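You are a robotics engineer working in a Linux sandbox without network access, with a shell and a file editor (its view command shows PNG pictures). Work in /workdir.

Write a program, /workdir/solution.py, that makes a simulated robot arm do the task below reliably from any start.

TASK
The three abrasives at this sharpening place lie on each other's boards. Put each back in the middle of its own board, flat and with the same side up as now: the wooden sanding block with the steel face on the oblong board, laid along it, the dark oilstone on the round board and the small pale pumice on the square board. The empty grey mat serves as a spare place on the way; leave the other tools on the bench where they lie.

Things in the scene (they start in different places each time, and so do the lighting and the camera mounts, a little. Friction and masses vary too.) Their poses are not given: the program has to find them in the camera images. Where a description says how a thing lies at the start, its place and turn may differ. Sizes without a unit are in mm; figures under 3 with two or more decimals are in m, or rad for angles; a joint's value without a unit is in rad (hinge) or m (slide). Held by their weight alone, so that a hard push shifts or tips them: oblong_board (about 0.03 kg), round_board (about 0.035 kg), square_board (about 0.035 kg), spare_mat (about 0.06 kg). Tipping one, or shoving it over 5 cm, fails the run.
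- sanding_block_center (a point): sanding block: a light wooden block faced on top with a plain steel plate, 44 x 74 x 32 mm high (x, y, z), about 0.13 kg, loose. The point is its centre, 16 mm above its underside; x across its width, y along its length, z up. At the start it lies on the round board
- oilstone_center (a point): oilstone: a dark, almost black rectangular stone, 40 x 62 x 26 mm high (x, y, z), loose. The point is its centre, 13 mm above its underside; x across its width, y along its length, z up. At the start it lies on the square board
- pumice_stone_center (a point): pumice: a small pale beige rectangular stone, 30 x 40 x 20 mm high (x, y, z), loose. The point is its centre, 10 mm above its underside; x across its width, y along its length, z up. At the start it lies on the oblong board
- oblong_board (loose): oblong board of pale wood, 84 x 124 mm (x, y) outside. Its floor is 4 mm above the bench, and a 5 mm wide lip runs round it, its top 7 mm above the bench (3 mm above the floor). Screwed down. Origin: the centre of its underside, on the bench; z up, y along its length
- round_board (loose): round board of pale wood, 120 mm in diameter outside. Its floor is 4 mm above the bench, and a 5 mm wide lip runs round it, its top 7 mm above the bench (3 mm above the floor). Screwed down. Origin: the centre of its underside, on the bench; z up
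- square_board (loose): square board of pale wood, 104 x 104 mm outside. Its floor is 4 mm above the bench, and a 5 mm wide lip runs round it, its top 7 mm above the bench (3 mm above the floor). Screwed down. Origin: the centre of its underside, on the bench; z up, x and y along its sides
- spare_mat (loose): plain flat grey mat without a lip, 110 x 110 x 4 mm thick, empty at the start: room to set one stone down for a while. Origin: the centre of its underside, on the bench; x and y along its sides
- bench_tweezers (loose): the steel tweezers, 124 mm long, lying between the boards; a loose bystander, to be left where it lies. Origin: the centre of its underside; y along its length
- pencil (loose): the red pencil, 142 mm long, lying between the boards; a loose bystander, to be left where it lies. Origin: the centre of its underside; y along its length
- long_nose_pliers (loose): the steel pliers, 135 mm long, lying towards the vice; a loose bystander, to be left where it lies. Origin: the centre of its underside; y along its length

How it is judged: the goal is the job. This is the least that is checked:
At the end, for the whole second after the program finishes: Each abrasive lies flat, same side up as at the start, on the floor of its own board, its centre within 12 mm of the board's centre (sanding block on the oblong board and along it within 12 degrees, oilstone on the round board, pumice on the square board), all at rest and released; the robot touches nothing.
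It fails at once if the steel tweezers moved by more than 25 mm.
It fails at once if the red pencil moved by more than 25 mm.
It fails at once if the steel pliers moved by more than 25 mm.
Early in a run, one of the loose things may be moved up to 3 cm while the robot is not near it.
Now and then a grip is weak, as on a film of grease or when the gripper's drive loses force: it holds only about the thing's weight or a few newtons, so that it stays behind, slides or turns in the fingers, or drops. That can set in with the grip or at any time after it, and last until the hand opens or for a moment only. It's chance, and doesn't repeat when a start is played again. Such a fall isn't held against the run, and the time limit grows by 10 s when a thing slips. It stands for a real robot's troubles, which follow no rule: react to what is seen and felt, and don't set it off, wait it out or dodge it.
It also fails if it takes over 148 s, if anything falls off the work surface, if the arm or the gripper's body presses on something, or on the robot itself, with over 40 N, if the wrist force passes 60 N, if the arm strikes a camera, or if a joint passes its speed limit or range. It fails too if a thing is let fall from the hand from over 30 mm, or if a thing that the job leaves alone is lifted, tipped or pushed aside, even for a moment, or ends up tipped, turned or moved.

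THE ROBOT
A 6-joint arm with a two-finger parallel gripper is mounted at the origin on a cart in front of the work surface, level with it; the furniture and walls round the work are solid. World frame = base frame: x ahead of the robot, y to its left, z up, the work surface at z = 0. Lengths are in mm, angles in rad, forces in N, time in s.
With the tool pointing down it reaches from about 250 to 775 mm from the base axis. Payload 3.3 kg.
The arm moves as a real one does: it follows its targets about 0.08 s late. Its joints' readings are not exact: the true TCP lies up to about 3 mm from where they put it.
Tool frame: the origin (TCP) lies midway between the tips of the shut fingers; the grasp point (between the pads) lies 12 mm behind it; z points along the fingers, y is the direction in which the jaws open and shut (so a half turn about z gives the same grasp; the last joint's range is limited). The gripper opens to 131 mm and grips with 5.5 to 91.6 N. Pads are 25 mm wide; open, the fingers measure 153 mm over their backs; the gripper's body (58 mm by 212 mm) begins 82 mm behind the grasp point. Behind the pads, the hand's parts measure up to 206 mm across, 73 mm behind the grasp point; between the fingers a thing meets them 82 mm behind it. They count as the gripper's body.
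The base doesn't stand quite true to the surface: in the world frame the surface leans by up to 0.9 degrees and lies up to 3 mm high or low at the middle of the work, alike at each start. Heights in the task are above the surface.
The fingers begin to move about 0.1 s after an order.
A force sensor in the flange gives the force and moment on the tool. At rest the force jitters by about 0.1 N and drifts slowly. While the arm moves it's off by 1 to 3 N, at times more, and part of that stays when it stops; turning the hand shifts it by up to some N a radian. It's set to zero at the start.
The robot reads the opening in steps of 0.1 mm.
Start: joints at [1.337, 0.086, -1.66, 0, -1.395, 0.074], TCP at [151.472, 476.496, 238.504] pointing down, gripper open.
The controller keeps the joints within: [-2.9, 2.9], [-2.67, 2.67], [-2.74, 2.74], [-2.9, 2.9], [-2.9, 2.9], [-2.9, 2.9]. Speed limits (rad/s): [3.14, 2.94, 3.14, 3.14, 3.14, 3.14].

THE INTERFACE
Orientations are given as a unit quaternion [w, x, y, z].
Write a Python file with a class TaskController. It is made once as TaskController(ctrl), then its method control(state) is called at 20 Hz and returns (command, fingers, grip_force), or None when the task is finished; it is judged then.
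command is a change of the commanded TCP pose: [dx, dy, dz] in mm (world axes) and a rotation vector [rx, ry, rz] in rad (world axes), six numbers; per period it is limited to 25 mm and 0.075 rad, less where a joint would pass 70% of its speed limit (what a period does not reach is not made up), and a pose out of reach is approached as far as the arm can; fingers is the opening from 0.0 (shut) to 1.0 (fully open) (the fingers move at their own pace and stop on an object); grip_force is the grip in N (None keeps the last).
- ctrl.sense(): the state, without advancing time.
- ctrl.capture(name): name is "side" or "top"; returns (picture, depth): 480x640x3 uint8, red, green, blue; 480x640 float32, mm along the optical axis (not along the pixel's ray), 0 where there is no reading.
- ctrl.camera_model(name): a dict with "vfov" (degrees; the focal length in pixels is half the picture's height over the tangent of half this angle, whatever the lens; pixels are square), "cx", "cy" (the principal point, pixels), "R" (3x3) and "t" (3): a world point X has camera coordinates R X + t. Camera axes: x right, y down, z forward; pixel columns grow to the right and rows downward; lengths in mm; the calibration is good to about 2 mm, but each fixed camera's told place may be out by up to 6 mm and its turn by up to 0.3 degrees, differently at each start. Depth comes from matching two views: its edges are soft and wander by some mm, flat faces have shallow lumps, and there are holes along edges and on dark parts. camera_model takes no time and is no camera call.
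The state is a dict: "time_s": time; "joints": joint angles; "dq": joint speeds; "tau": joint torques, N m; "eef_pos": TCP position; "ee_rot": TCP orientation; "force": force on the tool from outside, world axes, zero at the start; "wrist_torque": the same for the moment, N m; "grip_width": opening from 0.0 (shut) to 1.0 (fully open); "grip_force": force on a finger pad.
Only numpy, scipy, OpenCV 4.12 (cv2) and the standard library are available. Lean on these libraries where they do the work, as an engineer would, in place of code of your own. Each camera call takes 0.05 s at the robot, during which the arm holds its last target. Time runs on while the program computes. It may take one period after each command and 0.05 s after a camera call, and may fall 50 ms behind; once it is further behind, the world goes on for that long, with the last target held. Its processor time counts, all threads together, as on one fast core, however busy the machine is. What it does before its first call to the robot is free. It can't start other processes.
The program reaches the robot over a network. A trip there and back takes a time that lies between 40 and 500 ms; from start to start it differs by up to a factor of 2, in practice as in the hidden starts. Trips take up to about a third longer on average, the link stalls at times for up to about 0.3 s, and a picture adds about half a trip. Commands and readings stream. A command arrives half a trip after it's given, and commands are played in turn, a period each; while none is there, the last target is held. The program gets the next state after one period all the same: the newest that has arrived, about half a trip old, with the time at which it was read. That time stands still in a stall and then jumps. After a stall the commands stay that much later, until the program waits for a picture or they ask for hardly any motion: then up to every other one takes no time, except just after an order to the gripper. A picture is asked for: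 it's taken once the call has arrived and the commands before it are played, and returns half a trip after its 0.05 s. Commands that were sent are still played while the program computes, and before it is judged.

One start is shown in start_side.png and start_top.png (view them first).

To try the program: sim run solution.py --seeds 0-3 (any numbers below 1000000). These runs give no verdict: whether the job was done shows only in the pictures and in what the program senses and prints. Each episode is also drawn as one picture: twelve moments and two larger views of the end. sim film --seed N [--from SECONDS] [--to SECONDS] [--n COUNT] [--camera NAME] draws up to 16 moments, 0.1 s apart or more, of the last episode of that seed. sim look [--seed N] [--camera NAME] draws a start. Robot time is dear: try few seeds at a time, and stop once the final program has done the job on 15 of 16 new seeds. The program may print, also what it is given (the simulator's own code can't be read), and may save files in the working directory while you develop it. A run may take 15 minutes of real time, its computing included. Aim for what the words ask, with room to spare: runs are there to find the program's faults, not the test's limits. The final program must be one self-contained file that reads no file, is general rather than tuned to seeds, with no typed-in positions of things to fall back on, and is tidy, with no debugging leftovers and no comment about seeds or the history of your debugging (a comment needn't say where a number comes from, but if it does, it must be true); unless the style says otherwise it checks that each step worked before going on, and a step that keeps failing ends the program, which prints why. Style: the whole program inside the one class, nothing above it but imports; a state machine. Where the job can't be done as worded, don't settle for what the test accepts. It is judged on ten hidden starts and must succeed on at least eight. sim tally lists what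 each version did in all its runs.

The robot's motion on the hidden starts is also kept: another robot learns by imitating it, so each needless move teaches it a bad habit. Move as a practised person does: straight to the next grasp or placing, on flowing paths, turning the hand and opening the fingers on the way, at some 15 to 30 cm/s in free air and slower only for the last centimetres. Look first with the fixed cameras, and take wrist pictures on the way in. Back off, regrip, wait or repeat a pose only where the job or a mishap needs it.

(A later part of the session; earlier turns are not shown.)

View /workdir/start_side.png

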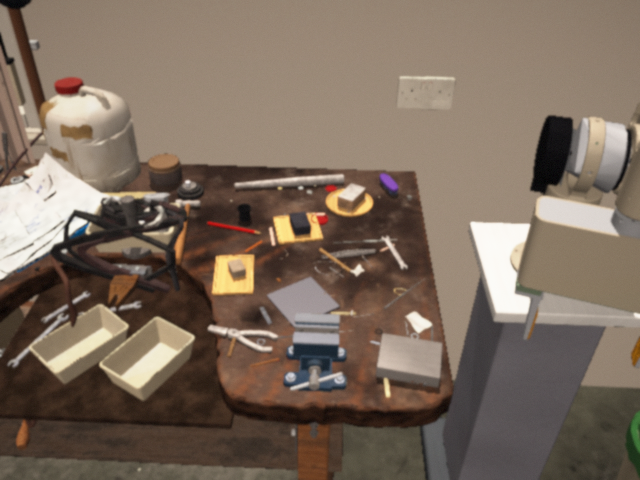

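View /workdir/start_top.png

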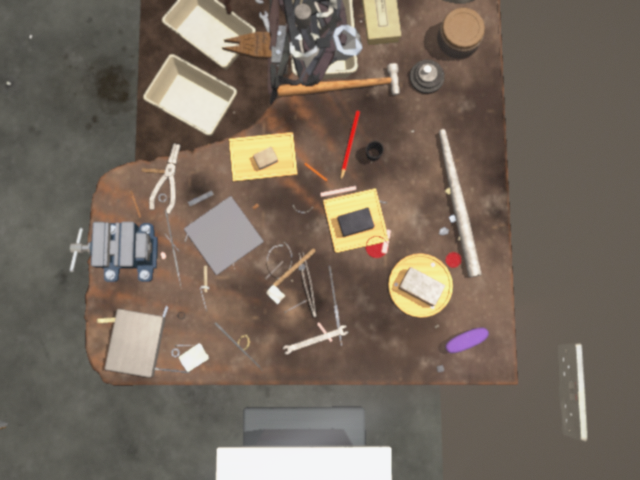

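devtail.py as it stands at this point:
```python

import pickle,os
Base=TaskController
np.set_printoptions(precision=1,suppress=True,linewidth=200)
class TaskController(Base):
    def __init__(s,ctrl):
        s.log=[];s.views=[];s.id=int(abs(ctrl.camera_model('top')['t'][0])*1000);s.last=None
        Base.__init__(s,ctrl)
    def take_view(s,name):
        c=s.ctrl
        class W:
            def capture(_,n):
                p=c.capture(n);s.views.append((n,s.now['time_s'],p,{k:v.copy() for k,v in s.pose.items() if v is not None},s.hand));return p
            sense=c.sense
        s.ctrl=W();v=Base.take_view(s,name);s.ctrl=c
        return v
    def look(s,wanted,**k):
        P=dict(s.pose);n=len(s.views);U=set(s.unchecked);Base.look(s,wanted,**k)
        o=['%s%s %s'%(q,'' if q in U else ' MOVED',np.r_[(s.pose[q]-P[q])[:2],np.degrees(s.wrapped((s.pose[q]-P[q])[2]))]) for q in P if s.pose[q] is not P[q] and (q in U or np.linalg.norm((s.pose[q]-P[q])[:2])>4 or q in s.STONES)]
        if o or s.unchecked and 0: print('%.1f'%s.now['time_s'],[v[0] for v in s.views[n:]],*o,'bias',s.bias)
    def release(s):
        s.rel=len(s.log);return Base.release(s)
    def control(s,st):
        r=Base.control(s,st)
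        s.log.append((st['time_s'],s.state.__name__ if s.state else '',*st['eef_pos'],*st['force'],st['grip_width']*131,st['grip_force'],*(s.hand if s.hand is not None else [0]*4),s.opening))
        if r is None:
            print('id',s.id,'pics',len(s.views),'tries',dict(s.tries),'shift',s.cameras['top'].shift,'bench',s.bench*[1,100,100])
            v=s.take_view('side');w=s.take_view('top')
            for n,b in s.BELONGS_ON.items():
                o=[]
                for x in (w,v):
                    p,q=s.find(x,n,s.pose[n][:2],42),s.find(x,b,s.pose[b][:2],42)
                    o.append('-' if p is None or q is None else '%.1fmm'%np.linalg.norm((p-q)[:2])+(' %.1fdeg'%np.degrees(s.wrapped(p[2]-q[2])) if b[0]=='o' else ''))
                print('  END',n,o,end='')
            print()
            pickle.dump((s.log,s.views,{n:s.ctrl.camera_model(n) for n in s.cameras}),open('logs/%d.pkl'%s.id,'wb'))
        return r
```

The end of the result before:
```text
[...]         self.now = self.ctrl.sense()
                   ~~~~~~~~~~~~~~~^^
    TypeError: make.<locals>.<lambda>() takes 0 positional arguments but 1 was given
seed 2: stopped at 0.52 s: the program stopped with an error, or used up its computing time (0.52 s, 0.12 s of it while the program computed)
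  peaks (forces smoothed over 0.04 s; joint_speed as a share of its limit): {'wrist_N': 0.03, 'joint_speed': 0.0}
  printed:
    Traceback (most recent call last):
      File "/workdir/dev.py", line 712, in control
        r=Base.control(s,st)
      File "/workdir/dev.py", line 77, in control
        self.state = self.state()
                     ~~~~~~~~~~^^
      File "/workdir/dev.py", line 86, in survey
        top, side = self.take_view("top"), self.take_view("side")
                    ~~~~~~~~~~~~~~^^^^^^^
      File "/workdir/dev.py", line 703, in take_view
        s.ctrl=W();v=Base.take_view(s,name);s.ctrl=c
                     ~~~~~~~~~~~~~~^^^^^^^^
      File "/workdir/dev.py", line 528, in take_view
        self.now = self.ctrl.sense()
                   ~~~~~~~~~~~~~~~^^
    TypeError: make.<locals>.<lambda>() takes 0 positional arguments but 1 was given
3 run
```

```bash
cd /workdir; sed -i 's/sense=c.sense/sense=staticmethod(c.sense)/' devtail.py; cat solution.py devtail.py > dev.py; sim run dev.py --seeds 0-1
```

```text
seed 0: ran (31.63 s, 2.78 s of it while the program computed)
  peaks (forces smoothed over 0.04 s; joint_speed as a share of its limit): {'wrist_N': 25.05, 'joint_speed': 0.3}
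  printed:
    6.1 ['side'] pumice MOVED [ 5.   6.7 83.1] bias [0. 0.]
    10.5 ['top'] pumice MOVED [ -5.   -6.7 -83.1] bias [0. 0.]
    13.5 ['top'] oilstone [ 0.   3.  -1.5] bias [-0.3  1.1]
    18.9 ['top'] pumice [1.2 4.  2.2] bias [1.8 3.9]
    24.7 ['side'] sanding block [ 1.8 -2.4  1.7] bias [3.2 3.4]
    28.8 ['side'] oilstone [-1.6 -2.   7.1] bias [3.2 3.4]
    Each abrasive is on its own board.
    id 20684 pics 11 tries {'oilstone': 2, 'pumice': 1, 'sanding block': 1} shift [-3.   3.5] bench [-0.  -1.7  0.5]
      END sanding block ['2.2mm 0.0deg', '-']  END oilstone ['-', '2.2mm']  END pumice ['4.2mm', '-']
seed 1: ran (30.38 s, 2.35 s of it while the program computed)
  peaks (forces smoothed over 0.04 s; joint_speed as a share of its limit): {'wrist_N': 9.63, 'joint_speed': 0.46}
  printed:
    12.0 ['side'] oilstone [-2.   1.7  3.2] bias [-1.9  0.9]
    17.5 ['top'] pumice [-1.1 -0.8  0.8] bias [-2.2  1. ]
    23.7 ['top', 'side'] sanding block [1.3 2.9 1.2] bias [-0.7  3.6]
    27.5 ['side'] oilstone [-0.4 -0.6 -0.3] bias [-0.8  3.7]
    Each abrasive is on its own board.
    id 14511 pics 12 tries {'oilstone': 2, 'pumice': 1, 'sanding block': 1} shift [ 1.2 -6.3] bench [-0.  -1.3  0.5]
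      END sanding block ['3.1mm 0.6deg', '5.8mm 3.4deg']  END oilstone ['-', '2.0mm']  END pumice ['1.4mm', '1.3mm']
seed 0 drawn, picture: /workdir/pics/film_19_0.png
seed 1 drawn, picture: /workdir/pics/film_19_1.png
2 run
```

View /workdir/pics/film_19_0.png

```bash
cd /workdir; cat > lg.py <<'E'
import pickle,sys
L=pickle.load(open('logs/%s.pkl'%sys.argv[1],'rb'))[0]
a,b=float(sys.argv[2]),float(sys.argv[3]);k=int(sys.argv[4]) if len(sys.argv)>4 else 1
for l in L[::k]:
    if a<=l[0]<=b: print('%.2f %-12s p %.0f %.0f %.1f F %.1f %.1f %.1f w %.1f g %.1f | %.0f %.0f %.1f %.2f o %.0f'%(l[0],l[1][-12:],*l[2:]))
E
python3 lg.py 20684 0 20 2
```

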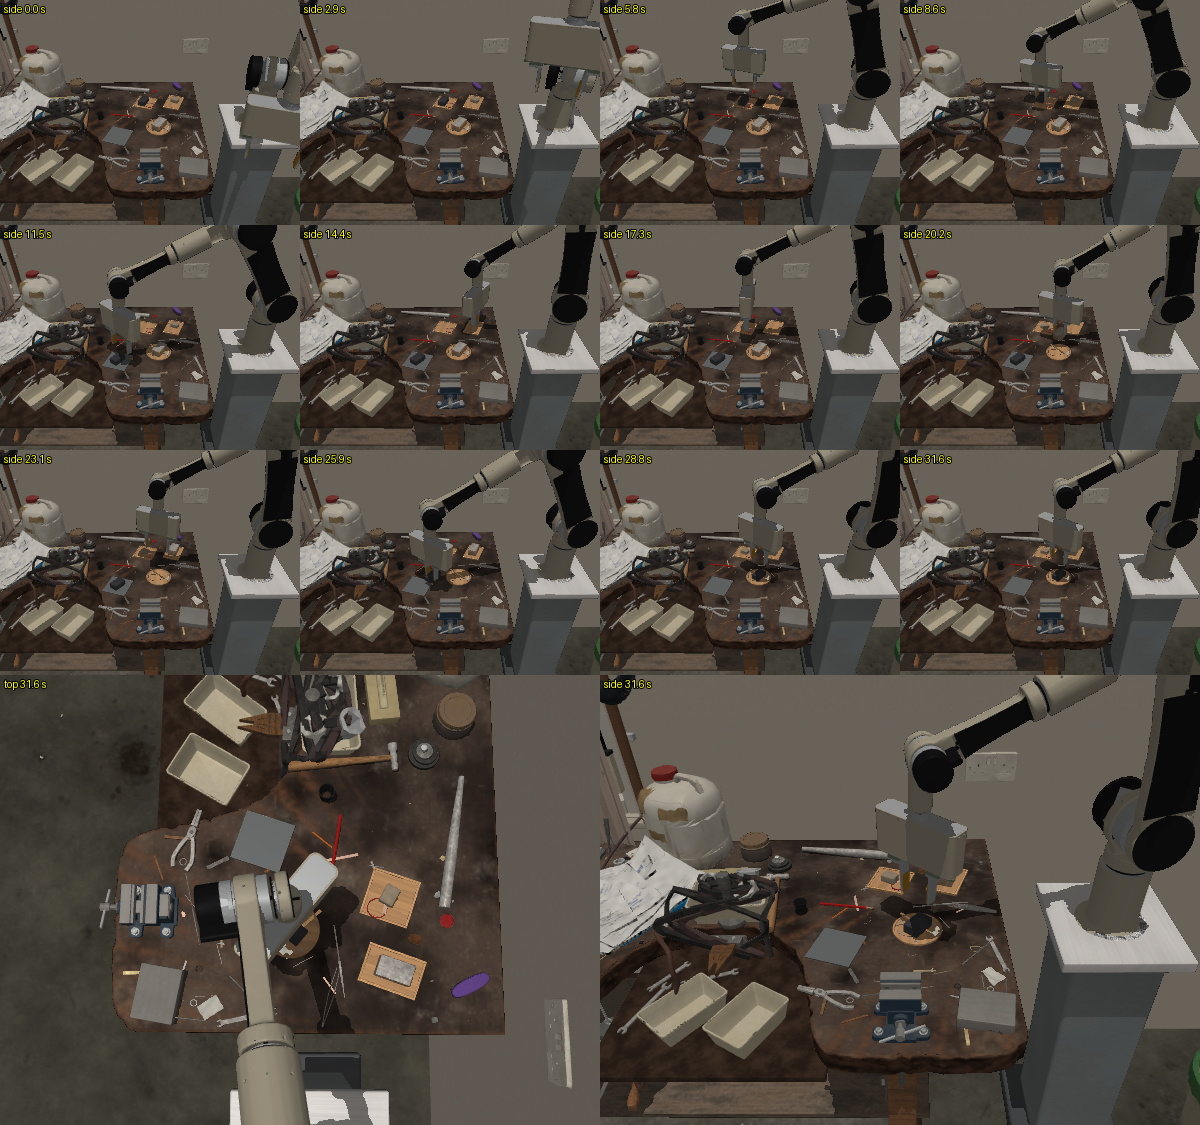

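```text
0.00 recheck      p 151 476 238.1 F 0.0 0.0 0.0 w 131.0 g 0.0 | 151 476 238.6 1.26 o 104
1.43 recheck      p 151 476 238.1 F 0.0 0.2 -0.0 w 131.0 g 0.0 | 151 476 244.5 1.26 o 104
1.56 recheck      p 151 476 238.1 F -0.1 -0.1 -0.1 w 131.0 g 0.0 | 151 476 258.3 1.26 o 104
1.66 recheck      p 151 476 238.1 F 0.1 -0.0 0.1 w 131.0 g 0.0 | 151 476 280.0 1.26 o 104
1.73 recheck      p 151 476 238.1 F -0.0 0.1 -0.4 w 130.1 g 0.0 | 151 476 307.3 1.26 o 104
1.85 recheck      p 151 475 244.6 F 0.5 -0.2 -2.5 w 109.3 g 0.0 | 151 476 335.1 1.26 o 104
1.95 recheck      p 151 475 261.1 F 1.4 0.3 -2.0 w 104.7 g 0.0 | 151 476 362.4 1.26 o 104
2.02 recheck      p 151 476 278.4 F 0.8 0.5 -1.9 w 104.2 g 0.0 | 152 475 383.9 1.26 o 104
2.12 recheck      p 151 476 305.9 F -1.1 0.4 -0.3 w 104.1 g 0.0 | 157 468 396.6 1.26 o 104
2.24 recheck      p 151 476 339.4 F 0.4 -0.6 0.0 w 104.1 g 0.0 | 167 452 404.0 1.26 o 104
2.34 recheck      p 151 476 368.3 F 0.5 1.1 0.6 w 104.1 g 0.0 | 180 430 410.4 1.26 o 104
2.41 recheck      p 151 476 384.2 F 0.0 0.6 1.1 w 104.1 g 0.0 | 195 407 415.5 1.26 o 104
2.52 recheck      p 155 470 398.6 F -2.1 1.6 0.9 w 104.1 g 0.0 | 210 384 419.4 1.25 o 104
2.62 recheck      p 166 456 404.8 F -0.5 1.0 -0.3 w 104.1 g 0.0 | 224 361 422.8 1.25 o 104
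2.75 recheck      p 183 427 412.9 F 0.4 1.5 -1.3 w 104.1 g 0.0 | 239 337 425.5 1.25 o 104
2.83 recheck      p 194 409 417.2 F -0.5 0.9 0.5 w 104.1 g 0.0 | 254 314 427.8 1.25 o 104
2.95 recheck      p 213 380 422.4 F 0.4 0.4 0.7 w 104.1 g 0.0 | 269 290 429.4 1.25 o 104
3.03 recheck      p 225 361 425.1 F 0.5 -0.6 1.7 w 104.1 g 0.0 | 284 267 430.5 1.24 o 104
3.15 recheck      p 242 333 428.2 F 0.8 -0.2 -0.5 w 104.1 g 0.0 | 299 243 431.0 1.24 o 104
3.26 recheck      p 257 310 430.4 F 0.5 0.9 0.3 w 104.1 g 0.0 | 313 220 430.9 1.24 o 104
3.35 recheck      p 271 288 431.8 F -0.7 -1.3 0.3 w 104.1 g 0.0 | 328 196 430.2 1.24 o 104
3.44 recheck      p 285 267 432.8 F -0.4 0.2 1.1 w 104.1 g 0.0 | 343 173 429.0 1.23 o 104
3.52 recheck      p 296 249 433.2 F 0.5 0.9 -1.0 w 104.1 g 0.0 | 358 149 427.2 1.23 o 104
3.66 recheck      p 317 216 433.1 F -0.9 -0.3 -0.8 w 104.1 g 0.0 | 373 126 424.9 1.23 o 104
3.74 recheck      p 329 196 432.6 F -0.3 -0.2 -0.6 w 104.1 g 0.0 | 388 102 421.9 1.23 o 104
3.85 recheck      p 343 169 432.3 F 0.9 -0.1 0.7 w 104.1 g 0.0 | 402 79 418.4 1.22 o 104
3.95 recheck      p 357 145 430.0 F -0.2 0.8 -0.4 w 104.1 g 0.0 | 417 56 414.4 1.22 o 104
4.05 recheck      p 371 122 426.5 F 0.2 0.1 0.0 w 104.1 g 0.0 | 431 34 408.6 1.22 o 104
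4.12 recheck      p 382 104 424.2 F -0.0 -1.4 -0.5 w 104.1 g 0.0 | 441 18 395.8 1.22 o 104
4.25 recheck      p 400 76 420.0 F 0.2 -0.8 0.9 w 104.1 g 0.0 | 450 4 374.6 1.22 o 104
4.35 recheck      p 415 53 415.9 F 0.3 -1.1 -1.0 w 104.1 g 0.0 | 459 -10 352.4 1.22 o 104
4.46 recheck      p 430 30 408.8 F 1.4 -0.0 0.4 w 104.1 g 0.0 | 468 -25 330.1 1.21 o 104
4.54 recheck      p 440 17 399.5 F 1.1 1.1 1.2 w 104.1 g 0.0 | 477 -38 307.7 1.21 o 104
4.64 recheck      p 449 3 379.7 F 1.4 0.2 0.1 w 104.1 g 0.0 | 485 -52 285.2 1.21 o 104
4.76 recheck      p 459 -13 353.0 F -0.5 -0.8 0.3 w 104.1 g 0.0 | 494 -66 262.7 1.21 o 104
4.85 recheck      p 467 -26 332.6 F 0.3 -1.0 -0.6 w 104.1 g 0.0 | 503 -80 240.1 1.21 o 104
4.94 recheck      p 476 -39 312.2 F 1.1 0.3 1.2 w 104.1 g 0.0 | 511 -94 217.4 1.21 o 104
5.02 recheck      p 482 -49 295.4 F 0.9 -0.8 -0.2 w 104.1 g 0.0 | 520 -107 194.7 1.21 o 104
5.16 recheck      p 495 -69 263.6 F -1.7 -1.0 -2.0 w 104.1 g 0.0 | 528 -121 171.9 1.21 o 104
5.25 recheck      p 503 -81 243.0 F -0.1 -2.3 0.8 w 104.1 g 0.0 | 537 -134 149.1 1.20 o 104
5.35 recheck      p 512 -95 220.3 F 0.4 0.2 1.3 w 104.1 g 0.0 | 545 -146 128.3 1.20 o 104
5.45 recheck      p 521 -108 197.7 F -0.6 0.1 0.6 w 104.1 g 0.0 | 550 -155 113.7 1.20 o 104
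5.56 recheck      p 529 -123 172.2 F 0.6 0.2 1.8 w 104.1 g 0.0 | 553 -159 105.5 1.20 o 104
5.64 recheck      p 535 -134 151.6 F -1.3 -0.1 -0.4 w 104.1 g 0.0 | 554 -160 103.5 1.20 o 104
6.36 hile_closing p 554 -160 105.0 F 0.1 0.3 -0.3 w 104.1 g 0.0 | 554 -160 101.1 1.20 o 104
6.46 hile_closing p 554 -160 104.9 F 0.1 0.2 -0.2 w 104.1 g 0.0 | 554 -160 91.4 1.20 o 104
6.55 hile_closing p 554 -160 104.5 F -0.1 -0.0 -0.2 w 104.1 g 0.0 | 554 -160 74.1 1.20 o 104
6.65 hile_closing p 554 -160 103.9 F -0.0 0.1 0.1 w 104.1 g 0.0 | 554 -160 52.7 1.20 o 104
6.75 hile_closing p 557 -161 101.1 F 0.3 -0.1 1.9 w 104.1 g 0.0 | 554 -160 37.5 1.20 o 104
6.85 hile_closing p 558 -161 89.4 F 1.7 -0.2 2.7 w 104.1 g 0.0 | 554 -160 29.4 1.20 o 104
6.94 hile_closing p 557 -161 70.4 F 0.1 0.2 1.0 w 104.1 g 0.0 | 554 -160 23.5 1.20 o 104
7.05 hile_closing p 555 -160 47.4 F 0.2 -0.7 -0.8 w 104.1 g 0.0 | 554 -160 17.8 1.20 o 104
7.15 hile_closing p 554 -160 34.9 F 0.4 0.5 0.2 w 104.1 g 0.0 | 554 -160 15.5 1.20 o 104
7.21 check_grip   p 554 -160 30.6 F -0.1 0.3 -0.4 w 104.1 g 0.0 | 554 -160 15.5 1.20 o 0
7.88 release      p 554 -160 15.6 F -3.3 1.8 1.6 w 40.3 g 7.6 | 554 -160 16.0 1.20 o 0
7.99 release      p 554 -160 15.6 F 0.3 0.2 0.4 w 40.3 g 14.8 | 554 -160 21.8 1.20 o 0
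8.07 release      p 554 -160 15.6 F 0.3 0.3 0.5 w 40.3 g 14.8 | 554 -159 33.7 1.20 o 0
8.18 release      p 554 -160 15.6 F 0.4 0.2 0.5 w 40.3 g 14.8 | 557 -153 40.5 1.19 o 0
8.26 release      p 554 -160 15.6 F 0.7 0.3 -1.0 w 40.3 g 14.8 | 563 -138 41.4 1.18 o 0
8.38 release      p 551 -160 21.5 F -1.1 -0.0 -2.5 w 40.3 g 14.8 | 572 -116 41.4 1.15 o 0
8.46 release      p 551 -159 31.0 F -1.6 -1.0 -1.0 w 40.3 g 14.8 | 583 -91 41.4 1.12 o 0
8.57 release      p 558 -152 42.2 F 0.1 -2.4 -1.1 w 40.3 g 14.8 | 594 -66 41.4 1.09 o 0
8.68 release      p 567 -134 45.2 F -0.2 -2.3 -2.1 w 40.3 g 14.8 | 604 -40 41.3 1.06 o 0
8.78 release      p 576 -113 45.9 F 2.6 -0.9 -1.3 w 40.3 g 14.8 | 615 -15 41.3 1.04 o 0
8.89 release      p 588 -83 45.7 F -0.1 -1.6 -1.5 w 40.3 g 14.8 | 626 10 41.2 1.01 o 0
8.99 release      p 599 -57 45.6 F 0.1 -1.7 0.2 w 40.3 g 14.8 | 636 36 41.2 0.98 o 0
9.06 release      p 606 -40 45.6 F -0.7 -1.2 -0.9 w 40.3 g 14.8 | 647 61 41.2 0.95 o 0
9.18 release      p 619 -8 45.6 F 0.9 -1.2 -1.2 w 40.3 g 14.8 | 656 83 41.1 0.92 o 0
9.28 release      p 630 17 45.7 F 1.4 -1.0 -1.5 w 40.3 g 14.8 | 662 98 40.1 0.91 o 0
9.38 release      p 641 42 45.7 F 0.9 -1.0 -0.7 w 40.3 g 14.8 | 665 104 34.3 0.90 o 0
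9.45 release      p 648 59 45.7 F 1.6 -0.3 -0.2 w 40.3 g 14.8 | 665 105 29.6 0.90 o 0
9.58 release      p 660 87 45.4 F 2.3 0.6 -1.0 w 40.3 g 14.8 | 665 105 26.7 0.90 o 0
9.67 release      p 665 99 43.9 F 2.1 -0.1 0.6 w 40.3 g 14.8 | 665 105 23.7 0.90 o 0
9.78 release      p 665 104 36.1 F 0.2 -0.1 -2.5 w 40.3 g 14.8 | 665 105 20.8 0.90 o 0
9.88 release      p 666 105 31.3 F 1.2 -0.2 -1.5 w 40.3 g 14.8 | 665 105 17.8 0.90 o 0
9.99 release      p 667 105 28.4 F 1.0 -0.1 -1.3 w 40.3 g 14.8 | 665 105 15.5 0.90 o 0
10.06 hile_opening p 667 105 26.3 F 1.9 0.4 -0.8 w 40.3 g 14.8 | 665 105 15.1 0.90 o 66
10.72 hile_closing p 665 105 15.3 F 1.5 -0.4 0.2 w 65.8 g 0.0 | 665 105 17.6 0.90 o 66
10.80 hile_closing p 665 105 15.3 F 1.4 -0.3 0.1 w 65.9 g 0.0 | 665 105 27.6 0.90 o 66
10.92 hile_closing p 665 105 15.3 F 1.6 -0.4 0.2 w 66.1 g 0.0 | 664 103 43.7 0.89 o 94
11.03 hile_closing p 665 105 15.3 F 1.4 -0.5 0.2 w 66.1 g 0.0 | 656 96 55.1 0.85 o 94
11.09 hile_closing p 665 105 15.8 F 2.4 -0.6 -1.1 w 66.1 g 0.0 | 642 82 62.7 0.78 o 94
11.23 hile_closing p 661 104 30.5 F 0.9 0.6 -1.3 w 67.7 g 0.0 | 623 63 70.0 0.68 o 94
11.31 hile_closing p 661 104 45.4 F 2.0 -0.5 1.1 w 80.4 g 0.0 | 603 44 76.4 0.58 o 94
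11.43 hile_closing p 655 95 62.6 F 3.8 -1.3 -1.6 w 92.7 g 0.0 | 584 25 81.7 0.48 o 94
11.53 hile_closing p 639 82 68.1 F 2.4 0.2 -1.4 w 93.9 g 0.0 | 564 6 85.5 0.38 o 94
11.63 hile_closing p 620 64 73.5 F 2.6 -2.0 1.7 w 94.0 g 0.0 | 544 -14 87.5 0.28 o 94
11.72 hile_closing p 603 47 79.0 F 2.3 -2.9 0.6 w 94.0 g 0.0 | 524 -33 88.2 0.17 o 94
11.83 hile_closing p 580 25 85.9 F 2.0 -2.7 -0.0 w 94.0 g 0.0 | 504 -53 87.8 0.07 o 94
11.92 hile_closing p 564 8 89.1 F 5.1 -2.6 1.4 w 94.0 g 0.0 | 484 -72 85.9 -0.03 o 94
12.01 hile_closing p 546 -10 90.8 F 3.3 -3.5 -1.2 w 94.0 g 0.0 | 464 -92 81.7 -0.13 o 94
12.13 hile_closing p 521 -34 91.5 F 4.1 -3.4 -0.8 w 94.0 g 0.0 | 445 -111 75.7 -0.23 o 94
12.23 hile_closing p 501 -54 90.8 F 3.6 -3.3 0.9 w 94.0 g 0.0 | 425 -130 68.7 -0.33 o 94
12.30 hile_closing p 488 -67 89.5 F 3.3 -3.5 -0.4 w 94.0 g 0.0 | 407 -148 60.9 -0.43 o 94
12.43 hile_closing p 464 -92 84.5 F 3.0 -3.2 0.3 w 94.0 g 0.0 | 392 -162 52.8 -0.50 o 94
12.53 hile_closing p 444 -111 78.3 F 3.2 -2.9 0.2 w 94.0 g 0.0 | 385 -169 41.4 -0.54 o 94
12.62 hile_closing p 425 -130 71.0 F 3.3 -5.1 0.4 w 94.0 g 0.0 | 383 -171 30.0 -0.55 o 94
12.72 hile_closing p 407 -148 63.1 F 2.8 -7.0 0.7 w 94.0 g 0.0 | 383 -171 23.5 -0.55 o 94
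12.83 hile_closing p 392 -162 54.1 F 1.1 -7.1 0.1 w 94.0 g 0.0 | 383 -171 17.5 -0.55 o 94
12.93 hile_closing p 387 -169 44.1 F 3.0 -7.6 0.5 w 94.0 g 0.0 | 383 -171 12.8 -0.55 o 94
13.03 hile_closing p 385 -170 32.3 F 3.4 -7.0 -0.1 w 94.0 g 0.0 | 383 -171 12.3 -0.55 o 0
13.82 release      p 383 -171 12.5 F 3.4 -6.3 0.4 w 30.1 g 14.8 | 383 -171 12.8 -0.55 o 0
13.90 release      p 383 -171 12.5 F 3.1 -6.3 0.5 w 30.1 g 14.8 | 383 -171 18.5 -0.55 o 0
14.01 release      p 383 -171 12.5 F 3.0 -6.1 0.5 w 30.1 g 14.8 | 384 -171 30.3 -0.55 o 0
14.11 release      p 383 -171 12.4 F 3.1 -6.1 0.5 w 30.1 g 14.8 | 391 -171 37.1 -0.55 o 0
14.22 release      p 383 -171 13.3 F 4.2 -6.9 -1.2 w 30.1 g 14.8 | 406 -170 38.0 -0.55 o 0
14.31 release      p 380 -170 18.8 F 2.4 -5.7 -1.4 w 30.1 g 14.8 | 429 -170 37.6 -0.55 o 0
14.43 release      p 383 -171 31.7 F 1.9 -6.2 -0.6 w 30.1 g 14.8 | 457 -169 37.2 -0.55 o 0
14.51 release      p 391 -172 39.0 F 1.5 -6.5 1.7 w 30.1 g 14.8 | 484 -168 36.8 -0.55 o 0
14.60 release      p 407 -173 42.6 F 2.2 -6.1 0.6 w 30.1 g 14.8 | 510 -167 36.4 -0.55 o 0
14.69 release      p 427 -172 42.1 F 2.2 -6.8 -0.3 w 30.1 g 14.8 | 529 -166 35.9 -0.55 o 0
14.82 release      p 461 -171 40.8 F 2.3 -5.9 0.4 w 30.1 g 14.8 | 540 -166 32.3 -0.55 o 0
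14.90 release      p 484 -170 40.3 F 2.0 -7.3 -1.2 w 30.1 g 14.8 | 543 -166 26.0 -0.55 o 0
15.01 release      p 512 -169 39.7 F 3.3 -7.4 -0.9 w 30.1 g 14.8 | 543 -166 22.8 -0.55 o 0
15.12 release      p 533 -168 38.7 F 4.3 -6.0 0.4 w 30.1 g 14.8 | 543 -165 19.9 -0.55 o 0
15.22 release      p 543 -168 34.7 F 5.3 -6.7 0.2 w 30.1 g 14.8 | 543 -165 17.0 -0.55 o 0
15.32 release      p 543 -167 27.5 F 2.6 -6.2 -1.5 w 30.1 g 14.8 | 543 -165 14.1 -0.55 o 0
15.42 release      p 544 -167 25.1 F 2.9 -6.9 0.3 w 30.1 g 14.8 | 543 -165 11.3 -0.55 o 0
15.50 release      p 545 -166 23.0 F 3.4 -6.9 0.4 w 30.1 g 14.8 | 543 -165 9.9 -0.55 o 0
15.62 hile_closing p 544 -166 18.3 F 4.4 -6.2 -0.0 w 30.1 g 14.8 | 543 -165 10.4 -0.55 o 56
16.39 hile_closing p 543 -165 10.4 F 3.1 -6.4 0.3 w 56.0 g 0.0 | 543 -165 16.3 -0.55 o 56
16.48 hile_closing p 543 -165 10.3 F 3.1 -6.1 0.1 w 56.0 g 0.0 | 543 -165 29.9 -0.55 o 56
16.56 hile_closing p 543 -165 10.3 F 3.0 -6.4 0.1 w 56.0 g 0.0 | 542 -160 45.0 -0.51 o 108
16.69 hile_closing p 543 -165 10.4 F 2.9 -6.1 -0.6 w 56.0 g 0.0 | 537 -147 54.3 -0.41 o 108
16.78 hile_closing p 541 -165 14.0 F 2.9 -6.4 -2.1 w 56.0 g 0.0 | 532 -131 60.7 -0.29 o 108
16.87 hile_closing p 539 -164 25.4 F 3.5 -7.4 -1.3 w 56.0 g 0.0 | 526 -115 66.2 -0.17 o 108
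16.94 hile_closing p 540 -161 39.6 F 3.9 -8.4 0.0 w 61.0 g 0.0 | 521 -98 70.8 -0.04 o 108
17.08 hile_closing p 541 -146 59.3 F 4.6 -7.7 2.5 w 90.8 g 0.0 | 515 -82 74.3 0.08 o 108
17.18 hile_closing p 534 -128 65.1 F 2.7 -4.5 -0.1 w 105.7 g 0.0 | 510 -65 75.9 0.20 o 108
17.28 hile_closing p 528 -112 69.9 F 3.2 -4.3 0.1 w 107.7 g 0.0 | 504 -49 76.1 0.33 o 108
17.36 hile_closing p 524 -99 73.3 F 3.0 -5.3 -0.6 w 108.0 g 0.0 | 499 -33 75.3 0.45 o 108
17.48 hile_closing p 517 -79 77.6 F 4.9 -2.9 -1.3 w 108.0 g 0.0 | 493 -16 73.6 0.58 o 108
17.57 hile_closing p 512 -63 79.0 F 3.0 -1.8 -1.3 w 108.0 g 0.0 | 488 0 71.1 0.70 o 108
17.67 hile_closing p 506 -48 79.0 F 2.3 -1.6 -0.1 w 108.0 g 0.0 | 482 17 67.7 0.82 o 108
17.77 hile_closing p 499 -30 77.9 F 2.5 -1.7 -0.6 w 108.0 g 0.0 | 477 32 62.5 0.94 o 108
17.89 hile_closing p 493 -11 75.7 F 3.4 0.5 -0.0 w 108.0 g 0.0 | 474 40 52.2 1.00 o 108
17.99 hile_closing p 487 5 73.0 F 1.2 0.0 -0.5 w 108.0 g 0.0 | 473 42 41.2 1.01 o 108
18.09 hile_closing p 482 21 69.3 F 0.4 -1.1 0.9 w 108.0 g 0.0 | 473 42 34.9 1.02 o 108
18.18 hile_closing p 478 34 64.2 F -0.3 -0.7 -0.9 w 108.0 g 0.0 | 473 42 28.9 1.02 o 108
18.27 hile_closing p 477 41 57.8 F 0.8 0.3 0.5 w 108.0 g 0.0 | 473 42 24.3 1.02 o 108
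18.38 hile_closing p 476 43 45.2 F 1.6 0.5 0.9 w 108.0 g 0.0 | 473 42 23.8 1.02 o 0
19.20 release      p 474 43 24.4 F 1.3 -0.1 2.2 w 43.9 g 15.0 | 473 42 24.3 1.02 o 0
19.30 release      p 474 43 24.4 F 1.0 -0.0 2.2 w 43.9 g 15.0 | 473 42 30.0 1.02 o 0
19.39 release      p 474 43 24.4 F 1.2 0.2 2.3 w 43.9 g 15.0 | 473 41 41.9 1.02 o 0
19.48 release      p 474 43 24.4 F 1.1 0.0 1.9 w 43.9 g 15.0 | 473 34 48.8 1.02 o 0
19.57 release      p 474 43 24.4 F 1.4 -0.2 0.0 w 43.9 g 15.0 | 473 18 49.8 1.04 o 0
19.68 release      p 470 42 29.5 F -0.1 0.3 -3.7 w 43.9 g 15.0 | 471 -5 49.9 1.06 o 0
19.79 release      p 471 39 43.1 F -0.0 1.2 -0.9 w 43.9 g 15.0 | 467 -32 50.0 1.08 o 0
19.90 release      p 474 29 50.8 F 0.0 0.5 -0.1 w 43.9 g 15.0 | 459 -58 50.1 1.11 o 0
19.98 release      p 475 17 51.8 F 1.0 0.5 -1.4 w 43.9 g 15.0 | 449 -84 50.2 1.13 o 0
```

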